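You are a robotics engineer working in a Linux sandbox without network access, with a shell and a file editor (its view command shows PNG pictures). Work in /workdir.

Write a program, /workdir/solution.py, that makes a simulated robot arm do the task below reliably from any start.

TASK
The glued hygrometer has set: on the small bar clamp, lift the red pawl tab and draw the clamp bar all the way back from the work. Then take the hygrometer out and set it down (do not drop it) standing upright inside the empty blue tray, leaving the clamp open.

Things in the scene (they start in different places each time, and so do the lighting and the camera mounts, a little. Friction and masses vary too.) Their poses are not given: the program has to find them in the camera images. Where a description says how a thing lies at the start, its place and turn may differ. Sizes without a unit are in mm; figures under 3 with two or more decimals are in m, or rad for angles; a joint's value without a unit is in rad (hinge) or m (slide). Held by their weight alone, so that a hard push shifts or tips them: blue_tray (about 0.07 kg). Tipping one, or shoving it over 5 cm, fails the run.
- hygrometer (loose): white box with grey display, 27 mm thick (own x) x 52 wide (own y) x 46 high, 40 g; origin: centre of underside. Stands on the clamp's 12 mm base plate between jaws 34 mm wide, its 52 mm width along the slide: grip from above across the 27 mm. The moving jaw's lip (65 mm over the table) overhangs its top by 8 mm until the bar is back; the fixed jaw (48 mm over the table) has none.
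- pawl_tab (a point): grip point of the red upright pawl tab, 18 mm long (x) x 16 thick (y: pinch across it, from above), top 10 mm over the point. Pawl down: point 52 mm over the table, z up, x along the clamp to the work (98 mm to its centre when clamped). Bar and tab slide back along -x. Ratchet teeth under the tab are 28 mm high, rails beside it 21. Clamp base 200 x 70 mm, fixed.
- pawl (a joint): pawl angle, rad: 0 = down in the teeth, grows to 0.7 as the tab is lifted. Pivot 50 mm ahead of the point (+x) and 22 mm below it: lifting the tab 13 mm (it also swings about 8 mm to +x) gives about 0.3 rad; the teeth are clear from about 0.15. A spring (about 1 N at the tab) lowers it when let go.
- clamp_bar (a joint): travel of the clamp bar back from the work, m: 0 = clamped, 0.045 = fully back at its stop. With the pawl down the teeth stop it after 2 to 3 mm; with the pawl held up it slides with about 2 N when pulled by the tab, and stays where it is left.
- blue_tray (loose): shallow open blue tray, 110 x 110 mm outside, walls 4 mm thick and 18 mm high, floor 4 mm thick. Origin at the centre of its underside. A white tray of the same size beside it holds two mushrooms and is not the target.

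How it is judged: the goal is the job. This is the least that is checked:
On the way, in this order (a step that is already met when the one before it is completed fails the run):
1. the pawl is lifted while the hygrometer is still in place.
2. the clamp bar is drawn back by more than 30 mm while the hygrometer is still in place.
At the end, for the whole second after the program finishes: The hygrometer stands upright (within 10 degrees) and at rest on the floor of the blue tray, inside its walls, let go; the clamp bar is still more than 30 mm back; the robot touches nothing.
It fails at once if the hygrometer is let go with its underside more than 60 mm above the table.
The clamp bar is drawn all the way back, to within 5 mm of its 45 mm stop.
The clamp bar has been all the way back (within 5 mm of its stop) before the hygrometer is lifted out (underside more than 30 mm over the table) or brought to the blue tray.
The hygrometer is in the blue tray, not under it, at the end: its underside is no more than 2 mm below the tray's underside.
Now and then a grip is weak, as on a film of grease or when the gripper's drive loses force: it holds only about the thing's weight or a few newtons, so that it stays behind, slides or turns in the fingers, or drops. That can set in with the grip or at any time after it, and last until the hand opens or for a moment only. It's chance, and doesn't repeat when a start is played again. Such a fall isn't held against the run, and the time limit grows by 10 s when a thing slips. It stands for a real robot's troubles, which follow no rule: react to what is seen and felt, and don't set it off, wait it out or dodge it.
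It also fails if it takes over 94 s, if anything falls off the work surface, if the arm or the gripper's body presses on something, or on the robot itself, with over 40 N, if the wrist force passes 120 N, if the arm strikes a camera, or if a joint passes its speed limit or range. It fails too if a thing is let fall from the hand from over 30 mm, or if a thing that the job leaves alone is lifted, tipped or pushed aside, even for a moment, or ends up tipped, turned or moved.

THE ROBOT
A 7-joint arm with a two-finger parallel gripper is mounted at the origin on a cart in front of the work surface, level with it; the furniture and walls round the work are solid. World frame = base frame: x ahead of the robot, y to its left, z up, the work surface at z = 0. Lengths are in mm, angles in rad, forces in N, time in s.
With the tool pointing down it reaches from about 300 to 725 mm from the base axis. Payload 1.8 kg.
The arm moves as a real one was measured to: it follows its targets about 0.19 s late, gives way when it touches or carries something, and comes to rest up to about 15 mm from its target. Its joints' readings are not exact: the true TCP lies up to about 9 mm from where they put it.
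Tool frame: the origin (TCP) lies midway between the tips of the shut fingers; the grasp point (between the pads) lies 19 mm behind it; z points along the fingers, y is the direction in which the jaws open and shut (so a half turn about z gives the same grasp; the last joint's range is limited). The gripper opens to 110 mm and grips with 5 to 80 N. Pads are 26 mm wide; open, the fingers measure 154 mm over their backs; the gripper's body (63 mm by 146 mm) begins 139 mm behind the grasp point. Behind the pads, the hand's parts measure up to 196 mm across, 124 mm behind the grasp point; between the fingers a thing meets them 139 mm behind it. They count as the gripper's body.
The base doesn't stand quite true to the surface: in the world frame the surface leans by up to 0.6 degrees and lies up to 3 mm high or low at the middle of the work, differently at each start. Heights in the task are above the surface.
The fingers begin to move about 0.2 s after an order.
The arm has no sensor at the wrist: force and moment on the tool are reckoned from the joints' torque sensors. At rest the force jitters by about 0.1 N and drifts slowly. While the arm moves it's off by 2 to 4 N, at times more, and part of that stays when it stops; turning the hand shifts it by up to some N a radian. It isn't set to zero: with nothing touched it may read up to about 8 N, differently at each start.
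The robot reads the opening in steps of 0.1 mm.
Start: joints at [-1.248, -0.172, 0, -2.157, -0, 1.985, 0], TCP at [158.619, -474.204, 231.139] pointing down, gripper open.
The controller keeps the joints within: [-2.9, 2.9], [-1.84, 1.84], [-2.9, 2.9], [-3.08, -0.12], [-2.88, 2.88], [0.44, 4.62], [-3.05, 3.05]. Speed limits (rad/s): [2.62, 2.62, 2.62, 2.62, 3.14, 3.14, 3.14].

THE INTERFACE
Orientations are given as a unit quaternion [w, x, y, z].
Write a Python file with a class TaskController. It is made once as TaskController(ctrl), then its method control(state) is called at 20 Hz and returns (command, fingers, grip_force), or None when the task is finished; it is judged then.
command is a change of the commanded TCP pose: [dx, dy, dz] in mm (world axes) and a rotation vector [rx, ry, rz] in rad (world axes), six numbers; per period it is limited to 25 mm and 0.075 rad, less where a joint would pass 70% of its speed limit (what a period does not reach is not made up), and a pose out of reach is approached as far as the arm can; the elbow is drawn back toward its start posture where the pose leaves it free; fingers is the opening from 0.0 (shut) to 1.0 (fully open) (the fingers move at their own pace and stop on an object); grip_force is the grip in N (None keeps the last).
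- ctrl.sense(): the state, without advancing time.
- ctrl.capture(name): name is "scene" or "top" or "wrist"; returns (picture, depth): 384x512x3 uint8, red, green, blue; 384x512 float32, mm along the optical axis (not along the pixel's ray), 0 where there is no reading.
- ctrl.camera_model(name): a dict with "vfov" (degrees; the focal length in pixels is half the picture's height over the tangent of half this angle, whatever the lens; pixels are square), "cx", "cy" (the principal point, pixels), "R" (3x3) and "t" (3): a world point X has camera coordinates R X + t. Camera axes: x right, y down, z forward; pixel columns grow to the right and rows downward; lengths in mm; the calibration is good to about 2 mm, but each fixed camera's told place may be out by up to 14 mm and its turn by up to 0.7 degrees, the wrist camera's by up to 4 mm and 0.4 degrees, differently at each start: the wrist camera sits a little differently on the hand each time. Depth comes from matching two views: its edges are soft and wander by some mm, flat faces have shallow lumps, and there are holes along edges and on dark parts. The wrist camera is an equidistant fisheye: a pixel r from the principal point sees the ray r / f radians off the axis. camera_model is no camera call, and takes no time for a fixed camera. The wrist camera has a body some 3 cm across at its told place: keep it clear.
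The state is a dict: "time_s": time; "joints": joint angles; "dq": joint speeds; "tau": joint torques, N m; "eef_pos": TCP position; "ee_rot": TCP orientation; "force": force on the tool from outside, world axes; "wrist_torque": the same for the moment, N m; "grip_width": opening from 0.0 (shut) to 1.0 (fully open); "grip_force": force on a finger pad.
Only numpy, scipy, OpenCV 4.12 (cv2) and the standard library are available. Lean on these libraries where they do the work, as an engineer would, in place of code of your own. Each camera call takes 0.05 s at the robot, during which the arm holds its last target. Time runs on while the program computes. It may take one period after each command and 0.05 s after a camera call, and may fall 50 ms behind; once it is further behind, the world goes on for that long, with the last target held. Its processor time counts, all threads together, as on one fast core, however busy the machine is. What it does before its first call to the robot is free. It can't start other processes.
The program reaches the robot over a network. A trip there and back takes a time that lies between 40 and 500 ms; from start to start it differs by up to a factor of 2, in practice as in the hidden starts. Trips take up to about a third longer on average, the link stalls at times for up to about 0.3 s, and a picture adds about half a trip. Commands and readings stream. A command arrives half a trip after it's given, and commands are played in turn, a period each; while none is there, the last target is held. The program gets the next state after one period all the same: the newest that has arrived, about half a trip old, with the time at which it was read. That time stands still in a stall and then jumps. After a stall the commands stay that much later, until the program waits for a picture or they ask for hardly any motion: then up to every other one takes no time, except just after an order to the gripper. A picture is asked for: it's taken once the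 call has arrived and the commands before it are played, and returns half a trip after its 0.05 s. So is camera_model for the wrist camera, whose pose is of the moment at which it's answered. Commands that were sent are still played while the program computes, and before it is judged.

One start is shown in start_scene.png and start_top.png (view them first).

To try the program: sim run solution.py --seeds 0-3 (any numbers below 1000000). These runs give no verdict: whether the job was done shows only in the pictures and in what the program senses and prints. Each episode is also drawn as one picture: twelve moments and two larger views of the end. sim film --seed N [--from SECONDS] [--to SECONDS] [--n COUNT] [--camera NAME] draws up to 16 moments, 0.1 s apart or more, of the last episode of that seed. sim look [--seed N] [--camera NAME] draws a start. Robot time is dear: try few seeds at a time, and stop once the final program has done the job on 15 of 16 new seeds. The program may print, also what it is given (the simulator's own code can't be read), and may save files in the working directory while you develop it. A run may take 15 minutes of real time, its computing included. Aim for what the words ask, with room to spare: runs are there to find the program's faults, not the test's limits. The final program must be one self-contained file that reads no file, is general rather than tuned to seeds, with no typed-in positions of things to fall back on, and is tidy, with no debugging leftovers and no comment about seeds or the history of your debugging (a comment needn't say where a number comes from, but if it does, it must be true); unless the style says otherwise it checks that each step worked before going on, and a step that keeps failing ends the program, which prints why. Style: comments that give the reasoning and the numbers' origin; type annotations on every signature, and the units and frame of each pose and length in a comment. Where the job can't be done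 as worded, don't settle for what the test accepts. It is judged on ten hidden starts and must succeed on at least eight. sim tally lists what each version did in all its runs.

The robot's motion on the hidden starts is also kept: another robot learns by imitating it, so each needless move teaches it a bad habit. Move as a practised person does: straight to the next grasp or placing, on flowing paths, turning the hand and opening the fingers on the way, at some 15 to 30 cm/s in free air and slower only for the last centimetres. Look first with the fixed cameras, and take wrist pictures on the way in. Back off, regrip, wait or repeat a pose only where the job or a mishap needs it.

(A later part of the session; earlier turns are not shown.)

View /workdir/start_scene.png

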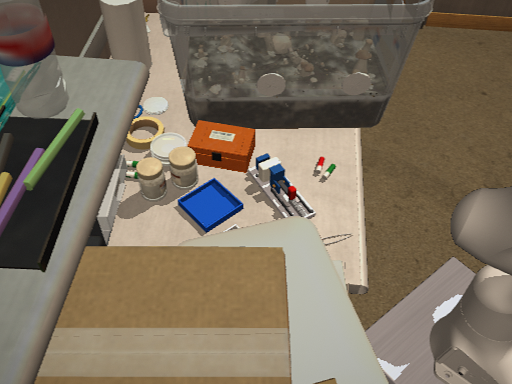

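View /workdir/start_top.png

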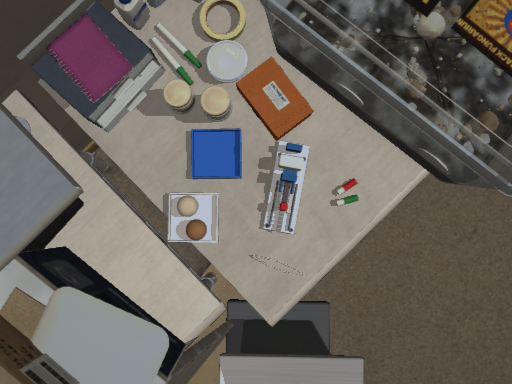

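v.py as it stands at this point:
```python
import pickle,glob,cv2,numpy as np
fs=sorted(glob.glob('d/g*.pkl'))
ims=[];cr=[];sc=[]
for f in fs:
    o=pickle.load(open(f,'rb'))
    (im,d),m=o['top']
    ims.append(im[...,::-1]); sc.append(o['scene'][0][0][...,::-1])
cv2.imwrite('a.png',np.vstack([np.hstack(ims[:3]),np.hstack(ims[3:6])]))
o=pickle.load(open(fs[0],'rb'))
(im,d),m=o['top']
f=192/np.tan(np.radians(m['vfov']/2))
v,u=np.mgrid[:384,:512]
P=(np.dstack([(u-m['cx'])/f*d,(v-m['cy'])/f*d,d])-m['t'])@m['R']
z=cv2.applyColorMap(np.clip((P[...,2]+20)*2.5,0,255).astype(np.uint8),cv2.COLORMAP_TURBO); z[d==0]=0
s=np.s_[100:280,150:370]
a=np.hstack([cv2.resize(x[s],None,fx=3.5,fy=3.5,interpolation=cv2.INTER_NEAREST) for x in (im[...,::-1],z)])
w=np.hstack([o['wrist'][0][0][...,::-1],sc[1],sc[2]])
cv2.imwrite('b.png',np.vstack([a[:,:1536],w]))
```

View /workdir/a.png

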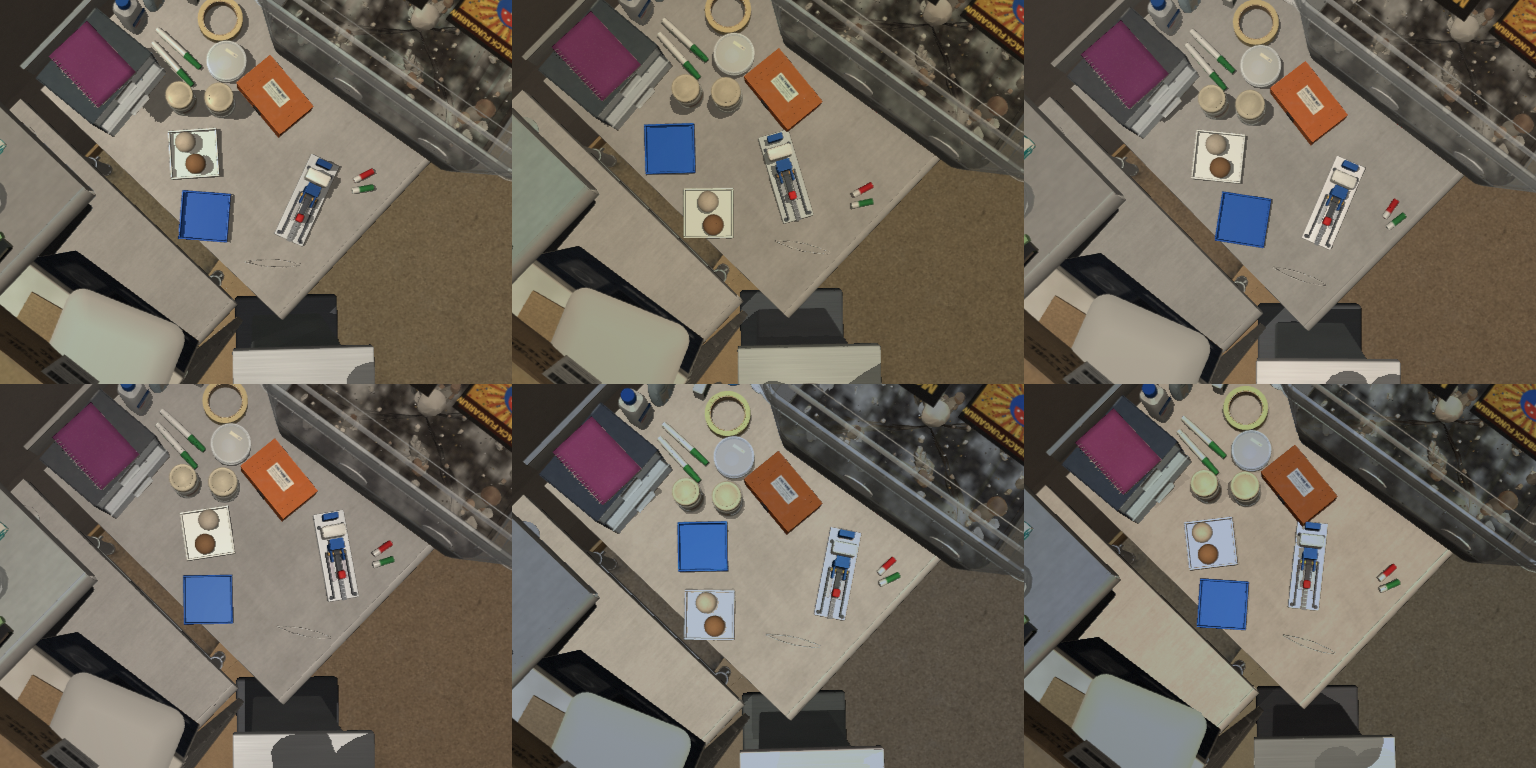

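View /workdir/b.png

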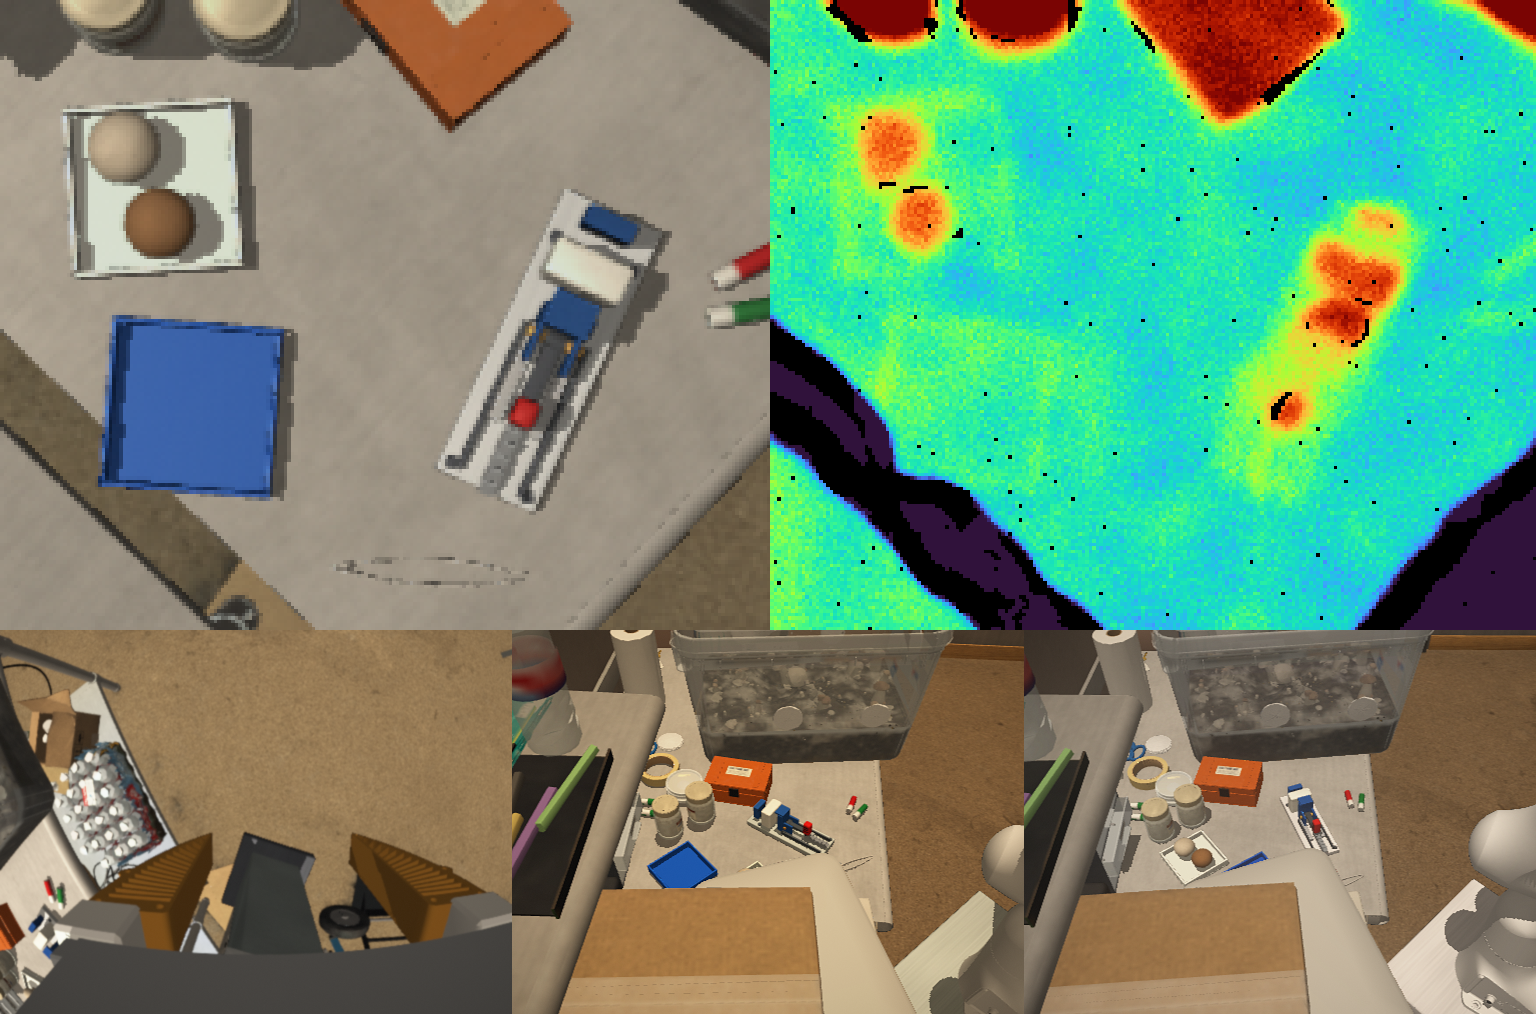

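```bash
cd /workdir; cat > v.py <<'E'
import pickle,glob,cv2,numpy as np
from scipy.spatial.transform import Rotation as Ro
fs=sorted(glob.glob('d/g*.pkl'))
def cloud(c):
    (im,d),m=c
    f=192/np.tan(np.radians(m['vfov']/2))
    v,u=np.mgrid[:384,:512]
    return (np.dstack([(u-m['cx'])/f*d,(v-m['cy'])/f*d,d])-m['t'])@m['R'],d>0,im
cs=[(308,198),(274,176),(310,200),(312,172),(326,190),(284,182)]
r=[]
for f,c in zip(fs,cs):
    o=pickle.load(open(f,'rb'))
    im=o['top'][0][0][c[1]-55:c[1]+55,c[0]-36:c[0]+36,::-1]
    r.append(cv2.resize(im,None,fx=3.5,fy=3.5,interpolation=cv2.INTER_CUBIC))
    m=o['wrist'][1]; st=o['st']; R=Ro.from_quat(st['ee_rot'],scalar_first=True).as_matrix()
    print(R.T@(-m['R'].T@m['t']-st['eef_pos']), (m['R']@R).round(3).tolist())
    for n in('top','scene'): m=o[n][1]; print(n,-m['R'].T@m['t'])
H=np.full((700,700),-100.)
o=pickle.load(open(fs[0],'rb'))
for n in ('top','scene'):
    P,ok,im=cloud(o[n]); P=P[ok]
    i=((1100-P[:,0])/2).astype(int); j=((700-P[:,1])/2).astype(int); k=(i>=0)&(i<700)&(j>=0)&(j<700)
    np.maximum.at(H,(i[k],j[k]),P[k,2])
H=cv2.dilate(H,np.ones((2,2)))
z=cv2.applyColorMap(np.clip((H+50)/2.5,0,255).astype(np.uint8),cv2.COLORMAP_TURBO)
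for x in range(0,1100,100):
    cv2.putText(z,str(x),(0,(1100-x)//2),0,.4,(255,255,255))
for y in range(-600,700,100):
    cv2.putText(z,str(y),((700-y)//2,690),0,.4,(255,255,255))
for x in range(0,1100,100):
  for y in range(-600,700,100):
    h=H[(1100-x)//2-3:(1100-x)//2+3,(700-y)//2-3:(700-y)//2+3].max()
    if h>-50: cv2.putText(z,'%d'%h,((700-y)//2-8,(1100-x)//2+3),0,.35,(0,0,0))
a=np.hstack(r); cv2.imwrite('a.png',a); cv2.imwrite('b.png',cv2.resize(z,None,fx=1.5,fy=1.5))
E
python3 v.py
```

View /workdir/a.png

View /workdir/b.png

```text
[  69.85251907  -17.99109197 -221.3121519 ] [[-0.001, 1.0, -0.001], [-0.977, -0.001, -0.211], [-0.211, 0.001, 0.977]]
top [ 448.42141223   88.16453104 1405.04022501]
scene [-66.20926181 571.09623259 927.19043325]
[  69.85023268  -18.00436391 -221.32401852] [[-0.001, 1.0, -0.001], [-0.977, -0.001, -0.211], [-0.211, 0.001, 0.977]]
top [ 468.93561513  110.01509426 1368.28703121]
scene [-30.08296763 592.60351991 924.00778767]
[  69.85278602  -18.00312169 -221.32047842] [[-0.001, 1.0, -0.001], [-0.977, -0.001, -0.211], [-0.211, 0.001, 0.977]]
top [ 467.96586192  109.24708038 1381.5830393 ]
scene [-57.18679658 566.20720343 930.24211451]
[  69.85068211  -18.00409044 -221.32007506] [[-0.001, 1.0, -0.001], [-0.977, -0.001, -0.211], [-0.211, 0.001, 0.977]]
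top [ 451.33965902   93.96396479 1396.08138595]
scene [-61.62102173 588.33779321 923.71530504]
[  69.84554963  -17.99888481 -221.31435277] [[-0.001, 1.0, -0.001], [-0.977, -0.001, -0.211], [-0.211, 0.001, 0.977]]
top [ 469.44011473  108.7145667  1364.35562351]
scene [-41.19131772 601.07033314 954.05822743]
[  69.86255673  -17.99846963 -221.32347609] [[-0.001, 1.0, -0.001], [-0.977, -0.001, -0.211], [-0.211, 0.001, 0.977]]
top [ 438.63020601   93.07601299 1392.59579552]
scene [-46.45828816 596.15046693 926.32864331]
```

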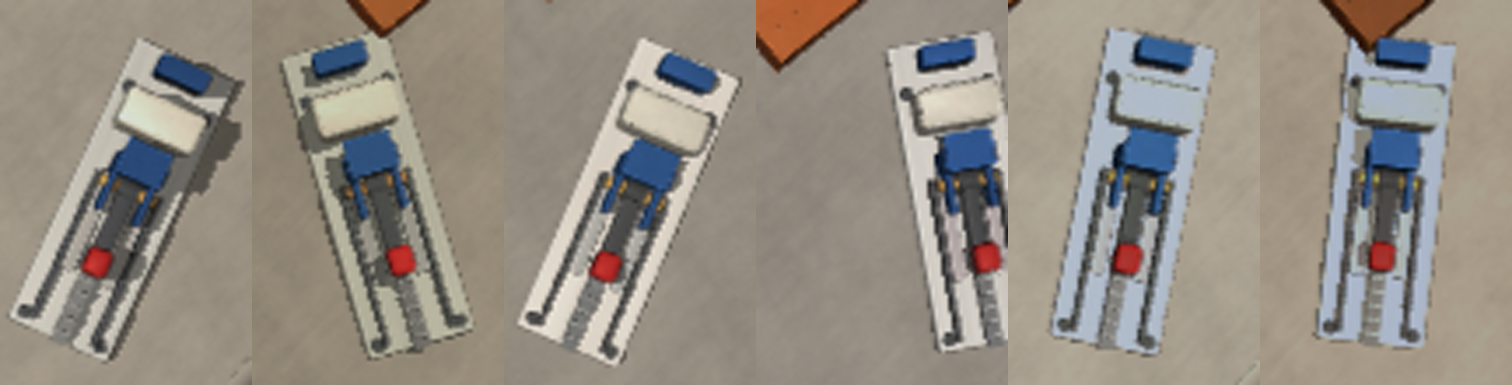

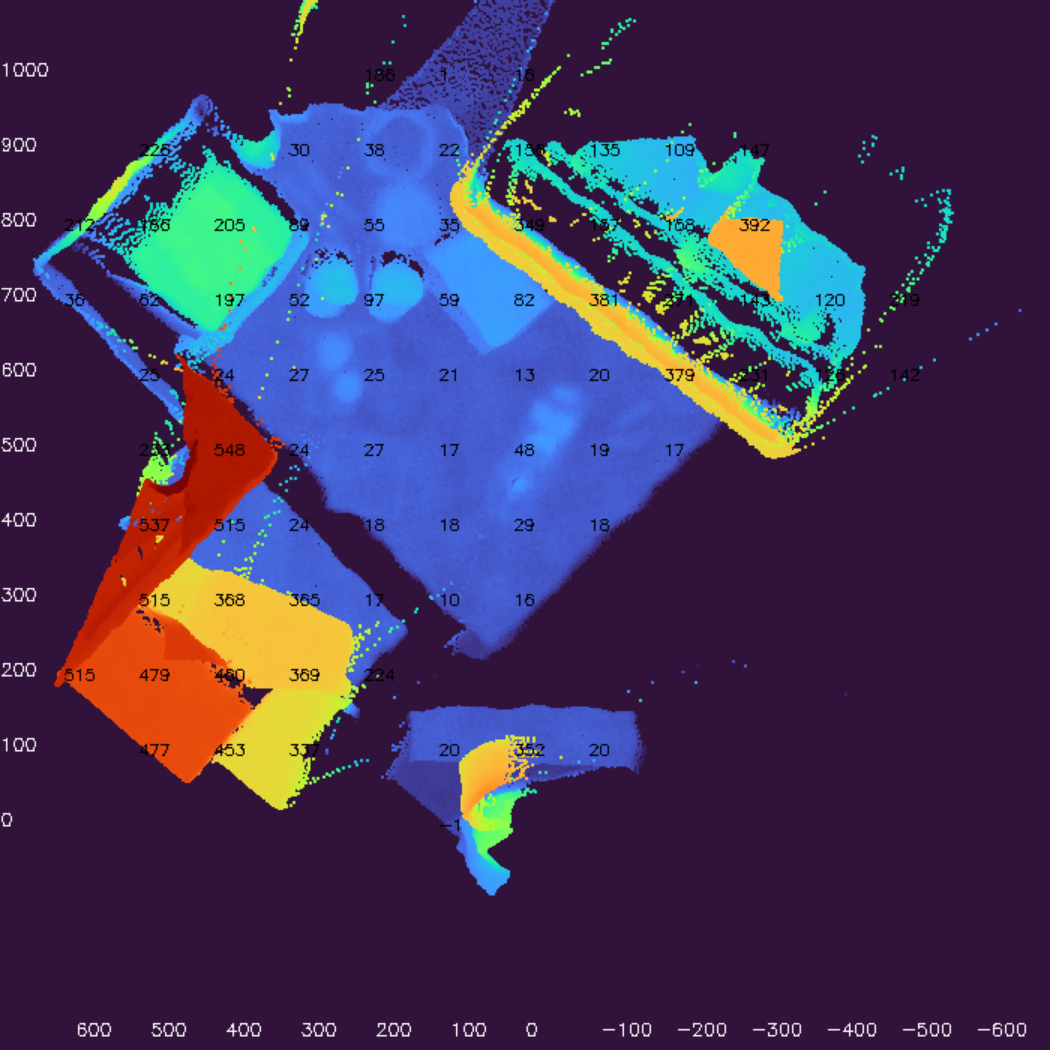

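```bash
cd /workdir; cat > probe.py <<'E'
import numpy as np, pickle, os, cv2
from scipy.spatial.transform import Rotation as Ro
def down(yaw,pitch=0): return Ro.from_euler('z',yaw)*Ro.from_euler('y',pitch)*Ro.from_euler('x',np.pi)
class TaskController:
    def __init__(s, ctrl):
        s.c=ctrl; s.st=ctrl.sense(); s.p=s.st['eef_pos'].copy(); s.R=Ro.from_quat(s.st['ee_rot'],scalar_first=True)
        s.f=1.; s.log=[]; s.pics=[]; s.g=s.run()
    def control(s,st):
        s.st=st
        s.log.append((st,s.p.copy(),s.R.as_quat(),s.f))
        try: return next(s.g)
        except StopIteration:
            pickle.dump((s.log,s.pics),open(f'/workdir/d/p{os.getpid()}.pkl','wb')); print(os.getpid())
    def move(s,p,R,T,hold=0):
        p0,R0=s.p.copy(),s.R; n=int(T*20); rv=(R*R0.inv()).as_rotvec()
        for i in range(1,n+1+hold):
            u=min(i/n,1); u=u**3*(10-15*u+6*u*u)
            q=p0+(p-p0)*u; Q=Ro.from_rotvec(rv*u)*R0
            c=np.r_[q-s.p,(Q*s.R.inv()).as_rotvec()]; s.p,s.R=q,Q
            yield c,s.f,20
    def pic(s,n='wrist'):
        a=s.c.sense(); c=s.c.capture(n); b=s.c.sense(); m=s.c.camera_model(n); s.pics.append((n,c,m,a,b,s.c.sense())); return c,m
    def run(s):
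        (im,d),m=s.pic('top')
        f=192/np.tan(np.radians(m['vfov']/2)); v,u=np.mgrid[:384,:512]
        P=(np.dstack([(u-m['cx'])/f*d,(v-m['cy'])/f*d,d])-m['t'])@m['R']
        h=cv2.cvtColor(im,cv2.COLOR_RGB2HSV).astype(int)
        red=((h[...,0]<5)|(h[...,0]>174))&(h[...,1]>150)&(h[...,2]>70)&(d>0)&(P[...,2]>38)&(P[...,2]<90)&(P[...,0]<600)&(abs(P[...,1])<170)&(P[...,0]>350)
        tab=np.median(P[red],0)
        blue=(abs(h[...,0]-108)<10)&(h[...,1]>120)&(d>0)
        j=blue&(np.linalg.norm(P-tab,axis=2)<90)&(P[...,2]>45)
        a=P[j].mean(0)-tab; yaw=np.arctan2(a[1],a[0]); print(tab,yaw)
        tr=np.median(P[blue&(P[...,1]>100)&(P[...,0]<700)&(P[...,2]>-20)&(P[...,2]<35)],0); print(tr)
        e=np.array([np.cos(yaw),np.sin(yaw),0]); tab[2]=0
        yield from s.move(tab+[0,0,130],down(yaw),3.0)
        s.pic(); yield from s.move(s.p,s.R,1); s.pic()
        s.f=.4
        yield from s.move(tab+[0,0,95],down(yaw),.8,20); s.pic()
        yield from s.move(s.p+e*10,down(yaw),.5,15)
        yield from s.move(s.p-e*10,down(yaw),.5,15)
        s.f=0
        yield from s.move(s.p,down(yaw,-.25),1,15); s.pic()
        s.f=.75
        yield from s.move(s.p+e*60+[0,0,10],down(yaw,-.25),1,15); s.pic()
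        tr[2]=100
        yield from s.move(tr,down(np.arctan2(tr[1],tr[0]),-.25),2,15); s.pic(); s.pic('scene'); s.pic('top')
E
time sim run probe.py --seeds 0-1; ls d pics
```

```text
seed 0: ran (21.6 s)
  peaks (forces smoothed over 0.04 s; joint_speed as a share of its limit): {'wrist_N': 0.83, 'joint_speed': 0.22}
  printed:
    [463.79239233   9.25692811  54.44573346] -0.4035228297532634
    [468.68989932 192.12838805  13.55617166]
    996
seed 1: ran (21.21 s)
  peaks (forces smoothed over 0.04 s; joint_speed as a share of its limit): {'wrist_N': 1.04, 'joint_speed': 0.25}
  printed:
    [479.65661557  50.08502811  47.56801847] 0.2601466768258066
    [586.91227108 319.61909881   5.39606838]
    997
seed 0 drawn, picture: /workdir/pics/film_8_0.png
seed 1 drawn, picture: /workdir/pics/film_8_1.png
2 run
d:
g0_863.pkl
g1_866.pkl
g2_867.pkl
g3_868.pkl
g4_899.pkl
g5_902.pkl
p996.pkl
p997.pkl

pics:
film_8_0.png
film_8_1.png

real	0m24.186s
user	0m0.025s
sys	0m0.004s
```

```bash
cd /workdir; cat > v.py <<'E'
import pickle,cv2,numpy as np
import matplotlib; matplotlib.use('Agg'); import matplotlib.pyplot as plt
from scipy.spatial.transform import Rotation as Ro
fig,ax=plt.subplots(4,2,figsize=(16,11))
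for k,f in enumerate(('d/p996.pkl','d/p997.pkl')):
    log,pics=pickle.load(open(f,'rb'))
    t=np.array([l[0]['time_s'] for l in log]); p=np.array([l[0]['eef_pos'] for l in log]); c=np.array([l[1] for l in log])
    ax[0,k].plot(t,p-c,'.-'); ax[0,k].set_ylim(-20,20); ax[0,k].grid()
    ax[1,k].plot(t,[l[0]['force'] for l in log])
    ax[2,k].plot(t,[(Ro.from_quat(l[0]['ee_rot'],scalar_first=True)*Ro.from_quat(l[2]).inv()).as_rotvec() for l in log]); ax[2,k].set_ylim(-.06,.06); ax[2,k].grid()
    ax[3,k].plot(t,[(l[0]['grip_width'],l[3]) for l in log])
    for q in pics: print(q[0],[x['time_s'] for x in q[3:]])
    if k==0:
        ims=[q[1][0][...,::-1] for q in pics[2:]][:6]
        cv2.imwrite('a.png',np.vstack([np.hstack(ims[:3]),np.hstack(ims[3:6])]))
        im,d=pics[2][1]
        z=cv2.applyColorMap(np.clip((d-100),0,255).astype(np.uint8),cv2.COLORMAP_TURBO); z[d==0]=0
        cv2.imwrite('c.png',cv2.resize(np.hstack([im[...,::-1],z]),None,fx=2,fy=2))
plt.tight_layout();plt.savefig('b.png')
E
python3 v.py
```

View /workdir/a.png

View /workdir/b.png

View /workdir/c.png

View /workdir/pics/film_8_1.png

```text
Traceback (most recent call last):
  File "/workdir/v.py", line 2, in <module>
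    import matplotlib; matplotlib.use('Agg'); import matplotlib.pyplot as plt
    ^^^^^^^^^^^^^^^^^
ModuleNotFoundError: No module named 'matplotlib'
```

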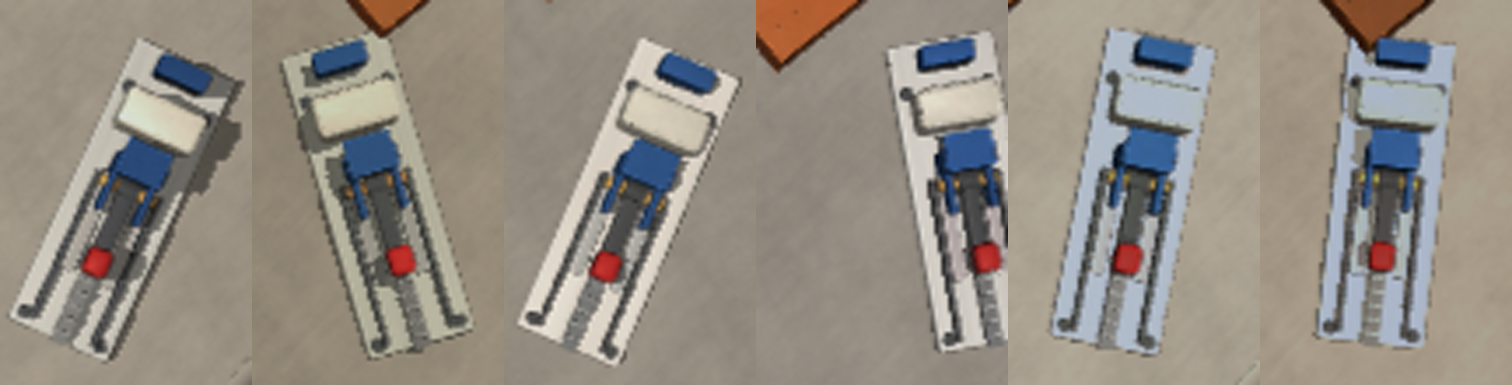

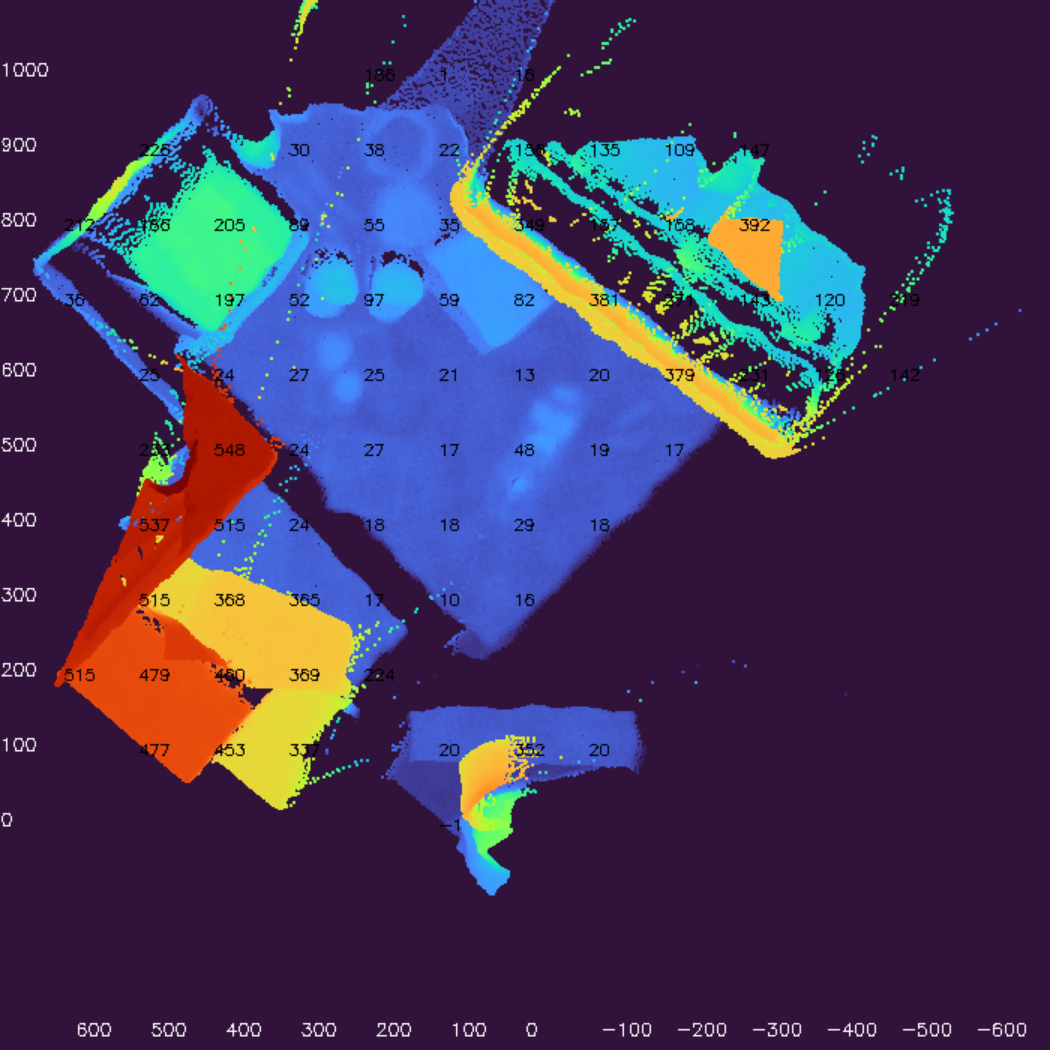

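```text
The path /workdir/c.png does not exist. Please provide a valid path.
```

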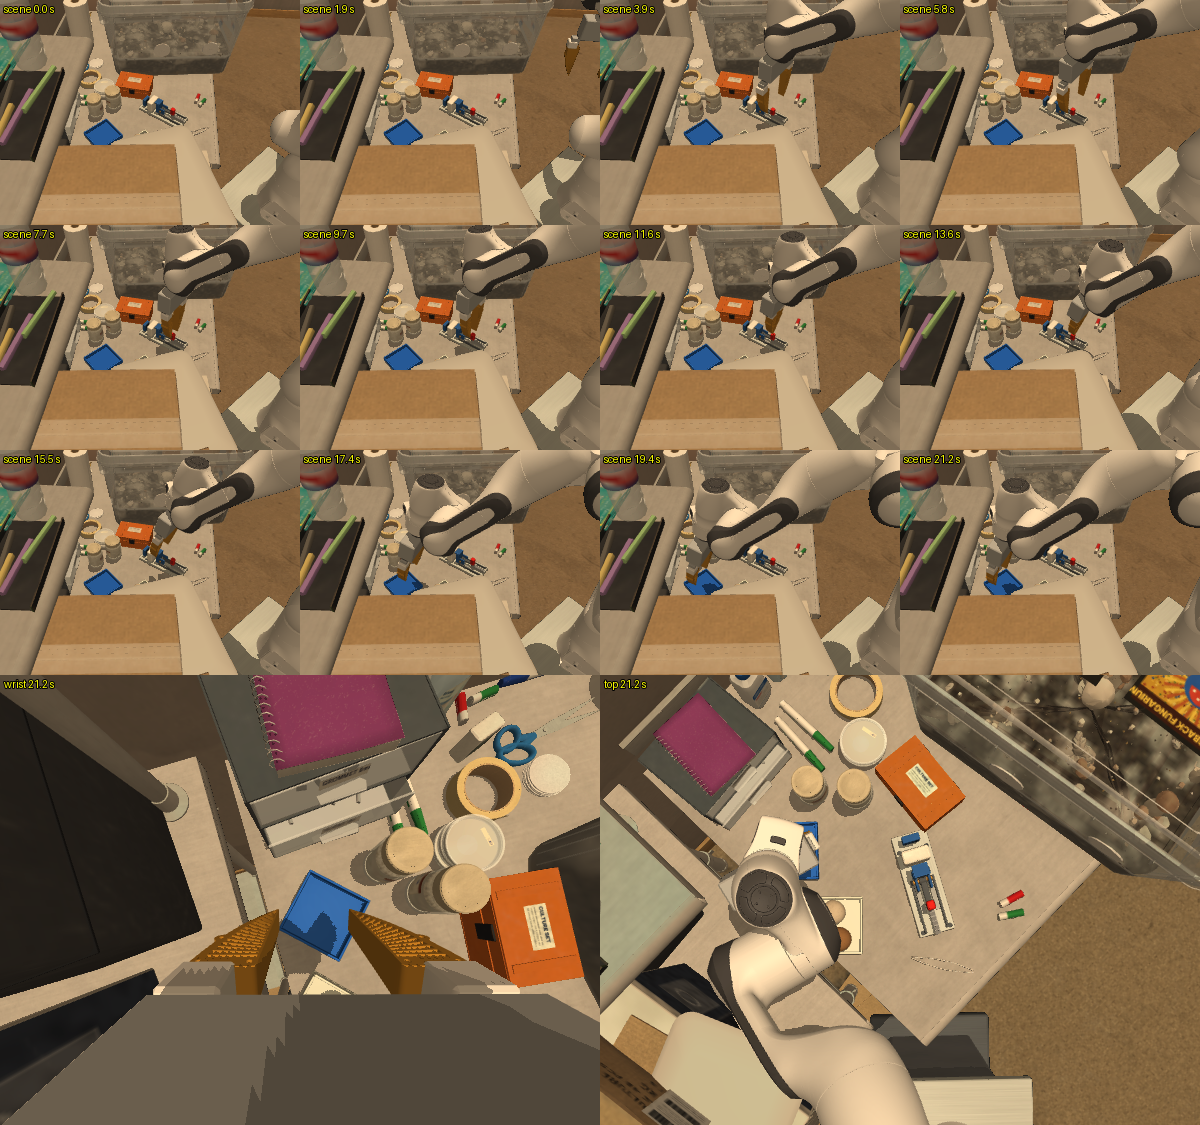

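```bash
cd /workdir; cat > pl.py <<'E'
import cv2,numpy as np
def plot(t,Y,lim=None,title='',W=760,H=240):
    Y=np.array(Y,float).reshape(len(t),-1); t=np.array(t); im=np.full((H,W,3),255,np.uint8)
    lo,hi=lim or (Y.min()-1e-6,Y.max()+1e-6)
    X=lambda x:((x-t[0])/(t[-1]-t[0])*(W-45)+40); Z=lambda y:(H-15-(np.clip(y,lo,hi)-lo)/(hi-lo)*(H-25))
    for s in range(int(t[0])+1,int(t[-1])+1):
        cv2.line(im,(int(X(s)),0),(int(X(s)),H),(225,)*3); cv2.putText(im,str(s),(int(X(s))-5,H-2),0,.35,(0,0,0))
    for y in np.linspace(lo,hi,9):
        cv2.line(im,(40,int(Z(y))),(W,int(Z(y))),(225,)*3); cv2.putText(im,'%.3g'%y,(0,int(Z(y))+3),0,.35,(0,0,0))
    for k in range(Y.shape[1]):
        cv2.polylines(im,[np.c_[X(t),Z(Y[:,k])].astype(np.int32)],False,[(0,0,255),(0,160,0),(255,0,0),(0,0,0),(200,0,200),(0,180,200),(120,120,120)][k],1,cv2.LINE_AA)
    cv2.putText(im,title,(50,12),0,.45,(0,0,0)); return im
E
cat > v.py <<'E'
import pickle,cv2,numpy as np
from pl import plot
from scipy.spatial.transform import Rotation as Ro
cols=[]
for k,f in enumerate(('d/p996.pkl','d/p997.pkl')):
    log,pics=pickle.load(open(f,'rb'))
    t=np.array([l[0]['time_s'] for l in log]); p=np.array([l[0]['eef_pos'] for l in log]); c=np.array([l[1] for l in log])
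    cols.append(np.vstack([plot(t,p-c,(-16,16),'err'),plot(t,[l[0]['force'] for l in log]),
    plot(t,[(Ro.from_quat(l[0]['ee_rot'],scalar_first=True)*Ro.from_quat(l[2]).inv()).as_rotvec() for l in log],(-.04,.04)),
    plot(t,[(l[0]['grip_width'],l[3]) for l in log])]))
    for q in pics: print(q[0],[x['time_s'] for x in q[3:]])
    if k==0:
        ims=[q[1][0][...,::-1] for q in pics[2:]][:6]
        cv2.imwrite('a.png',np.vstack([np.hstack(ims[:3]),np.hstack(ims[3:6])]))
        im,d=pics[2][1]
        z=cv2.applyColorMap(np.clip((d-130),0,255).astype(np.uint8),cv2.COLORMAP_TURBO); z[d==0]=0
        cv2.imwrite('c.png',cv2.resize(np.hstack([im[50:350,100:420,::-1],z[50:350,100:420]]),None,fx=2.5,fy=2.5))
cv2.imwrite('b.png',np.hstack(cols))
E
python3 v.py
```

View /workdir/a.png

View /workdir/b.png

View /workdir/c.png

```text
top [0.0, 0.2667, 0.2667]
wrist [3.325, 3.7583, 4.05]
wrist [5.05, 5.525, 5.8083]
wrist [7.6083, 8.0667, 8.3583]
wrist [12.6083, 13.0583, 13.3333]
wrist [15.0833, 15.525, 15.7917]
wrist [18.525, 19.0417, 19.3083]
scene [19.3083, 19.75, 19.75]
top [19.75, 20.1667, 20.1667]
top [0.0, 0.275, 0.275]
wrist [3.2833, 3.725, 3.975]
wrist [4.975, 5.425, 5.6667]
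wrist [7.4667, 7.9, 8.1333]
wrist [12.3917, 12.8417, 13.075]
wrist [14.8583, 15.2833, 15.5333]
wrist [18.2833, 18.7167, 18.975]
scene [18.975, 19.375, 19.375]
top [19.375, 19.7667, 19.7667]
```

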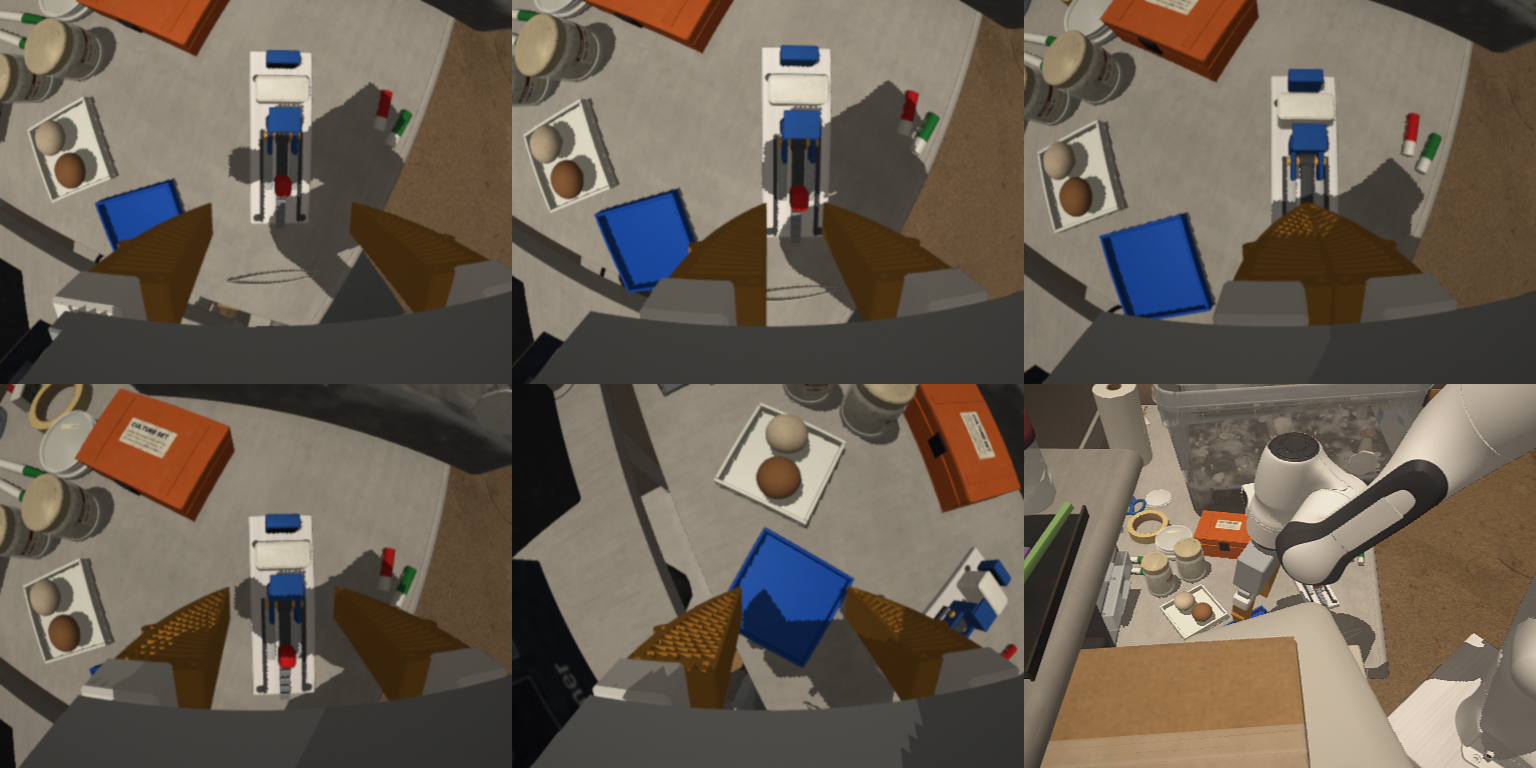

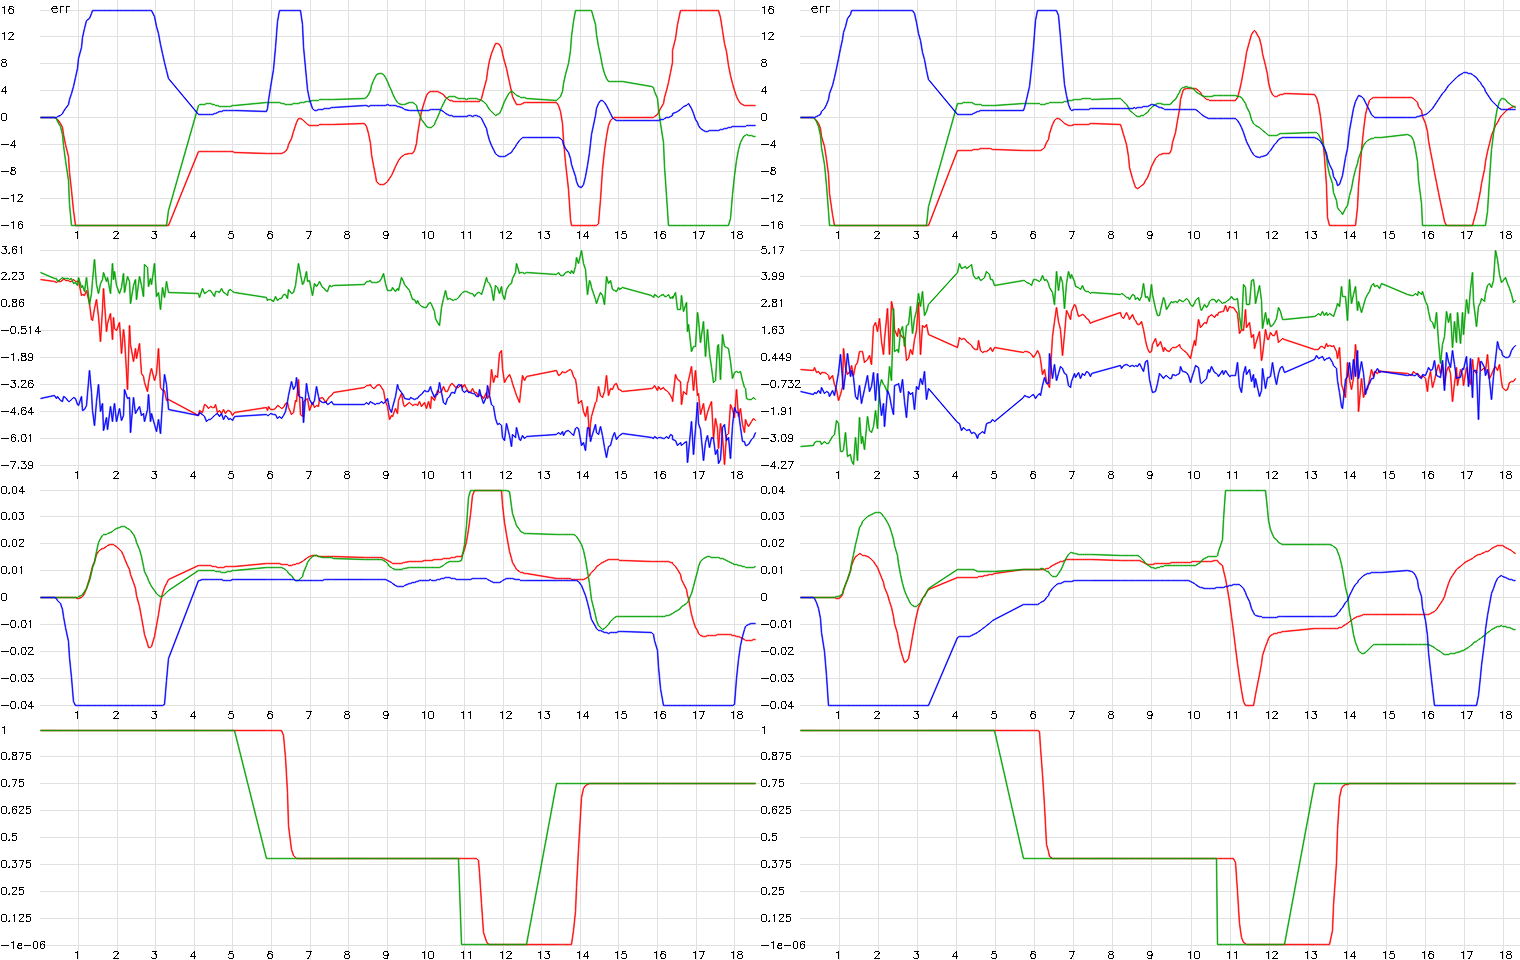

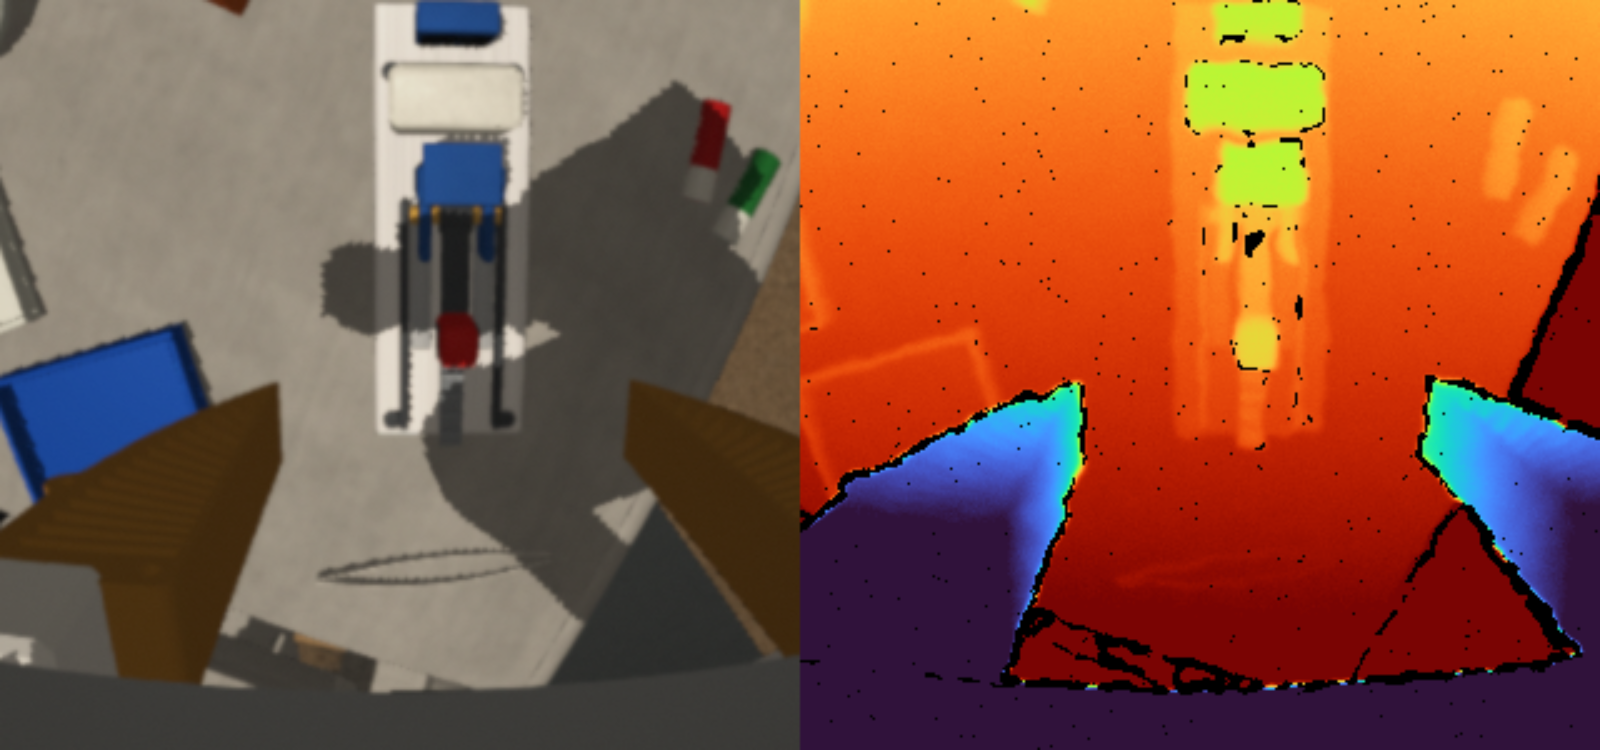

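```bash
cd /workdir; cat > u.py <<'E'
import pickle,cv2,numpy as np
from scipy.spatial.transform import Rotation as Ro
def camcloud(d,m,fish):
    f=192/np.tan(np.radians(m['vfov']/2)); v,u=np.mgrid[:384,:512]
    x,y=(u-m['cx'])/f,(v-m['cy'])/f
    if fish:
        r=np.hypot(x,y)+1e-9; k=np.tan(r)/r; x,y=x*k,y*k
    return np.dstack([x*d,y*d,d])
def ortho(P,C,box,s,key):
    (x0,x1),(y0,y1)=box
    im=np.zeros((int((y1-y0)*s),int((x1-x0)*s),3),np.uint8)
    o=np.argsort(key)
    for p,c in zip(P[o],C[o]):
        if x0<p[0]<x1 and y0<p[1]<y1: cv2.circle(im,(int((p[0]-x0)*s),int((y1-p[1])*s)),1,tuple(int(v) for v in c[::-1]),-1)
    for x in range(int(x0),int(x1),10): cv2.line(im,(int((x-x0)*s),0),(int((x-x0)*s),im.shape[0]),(70,70,70)); cv2.putText(im,str(x),(int((x-x0)*s),10),0,.3,(255,255,255))
    for y in range(int(y0),int(y1),10): cv2.line(im,(0,int((y1-y)*s)),(im.shape[1],int((y1-y)*s)),(70,70,70)); cv2.putText(im,str(y),(0,int((y1-y)*s)),0,.3,(255,255,255))
    return im
E
cat > v.py <<'E'
from u import *
out=[];out2=[]
for k,f in enumerate(('d/p996.pkl','d/p997.pkl')):
    log,pics=pickle.load(open(f,'rb'))
    for i,(n,(im,d),m,a,b,c) in enumerate(pics):
        if n!='wrist': continue
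        P=(camcloud(d,m,1)-m['t'])@m['R']
        h=cv2.cvtColor(im,cv2.COLOR_RGB2HSV).astype(int)
        g=(d>0)&(abs(P[...,2])<15)&(np.hypot(P[...,0]-520,P[...,1]-60)<170)
        Q=P[g]
        for th in(10,5,3,2):
            A=np.c_[Q[:,:2]-[520,60],np.ones(len(Q))]; w=np.linalg.lstsq(A,Q[:,2],rcond=None)[0]; r=Q[:,2]-A@w; Q=Q[abs(r)<th]
        Hh=P[...,2]-(P[...,:2]-[520,60])@w[:2]-w[2]
        red=((h[...,0]<5)|(h[...,0]>174))&(h[...,1]>150)&(d>0)&(Hh>55)&(Hh<70)&(P[...,0]<520)
        print(k,i,w.round(4),r.std().round(2),red.sum(),np.median(P[red],0).round(1) if red.any() else 0,np.median(Hh[red]).round(1) if red.any() else 0,(b['eef_pos']-c['eef_pos']).round(2),b['eef_pos'].round(1))
        R=Ro.from_quat(c['ee_rot'],scalar_first=True).as_matrix()
        T=(P-c['eef_pos'])@R
        if i==3:
            t=P[red].mean(0); L=(P-t)@R; yaw=np.arctan2(R[1,0],R[0,0]); L=(P-t)@Ro.from_euler('z',yaw).as_matrix(); L[...,2]=Hh
            s=(d>0)&(abs(L[...,1])<45)
            out.append(np.vstack([ortho(L[s][:,[0,2]],im[s],((-80,170),(-10,80)),3,-L[s][:,1]),ortho(L[s][:,[0,1]],im[s],((-80,170),(-50,50)),3,L[s][:,2])]))
        if i==2:
            s=(d>0)&(T[...,2]<15)&(T[...,2]>-100)
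            s2=s&(T[...,1]>0)
            out2.append(np.hstack([ortho(T[s][:,[1,2]],im[s],((-100,100),(-100,20)),3,T[s][:,0]),ortho(T[s2][:,[0,2]],im[s2],((-20,30),(-100,20)),3,-T[s2][:,1])]))
cv2.imwrite('a.png',np.vstack([np.hstack(out),np.hstack(out2)]))
E
python3 v.py
```

View /workdir/a.png

```text
0 1 [ 8.4000e-03 -4.5000e-03  9.5657e+00] 1.03 216 [464.5   1.7  69.7] 60.4 [-0.38  0.66  0.03] [458.3  11.7 130.5]
0 2 [ 1.05000e-02 -5.70000e-03  1.01533e+01] 1.02 216 [463.2   2.2  70.5] 60.6 [ 0.03 -0.24  0.12] [458.4  11.2 130.9]
0 3 [ 8.60000e-03 -1.50000e-03  1.04995e+01] 1.17 273 [463.7   2.9  70.1] 60.0 [-0.01 -0.11 -0.03] [462.9  11.9  96.7]
0 4 [7.20000e-03 3.90000e-03 1.11708e+01] 1.21 0 0 0 [-0.02  0.04 -0.02] [466.1  11.9  92.1]
0 5 [ 1.37000e-02 -2.20000e-03  1.01176e+01] 0.82 211 [464.3   5.3  69.8] 60.3 [0.01 0.07 0.  ] [519.   -9.6 104.5]
0 6 [1.00000e-02 9.20000e-03 1.15467e+01] 1.19 0 0 0 [ 0.01 -0.05 -0.01] [470.4 189.7  98.8]
1 1 [ 1.1000e-03 -1.6700e-02  3.9846e+00] 0.94 222 [494.4  30.2  65.5] 61.0 [-0.36  0.53 -0.06] [474.4  52.6 130.4]
1 2 [ 2.1000e-03 -1.6900e-02  4.5392e+00] 0.93 207 [492.   30.7  65.9] 60.9 [ 0.05 -0.19  0.06] [474.9  52.  131. ]
1 3 [ 1.8000e-03 -1.5500e-02  4.7572e+00] 0.95 242 [492.7  32.6  66.2] 61.1 [ 0.01 -0.08 -0.01] [478.7  52.8  96.4]
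1 4 [ 2.1000e-03 -1.0900e-02  4.7405e+00] 0.9 112 [494.8  33.8  66.1] 61.1 [ 0.01 -0.03  0.  ] [483.2  47.9  92. ]
1 5 [ 3.4000e-03 -1.1900e-02  4.5508e+00] 0.83 252 [492.7  34.4  65.6] 60.9 [ 0.01 -0.05 -0.01] [540.6  62.9 105. ]
1 6 [ 5.5000e-03 -1.4100e-02  7.2256e+00] 0.88 0 0 0 [-0.06  0.05 -0.  ] [588.9 320.5 101. ]
```

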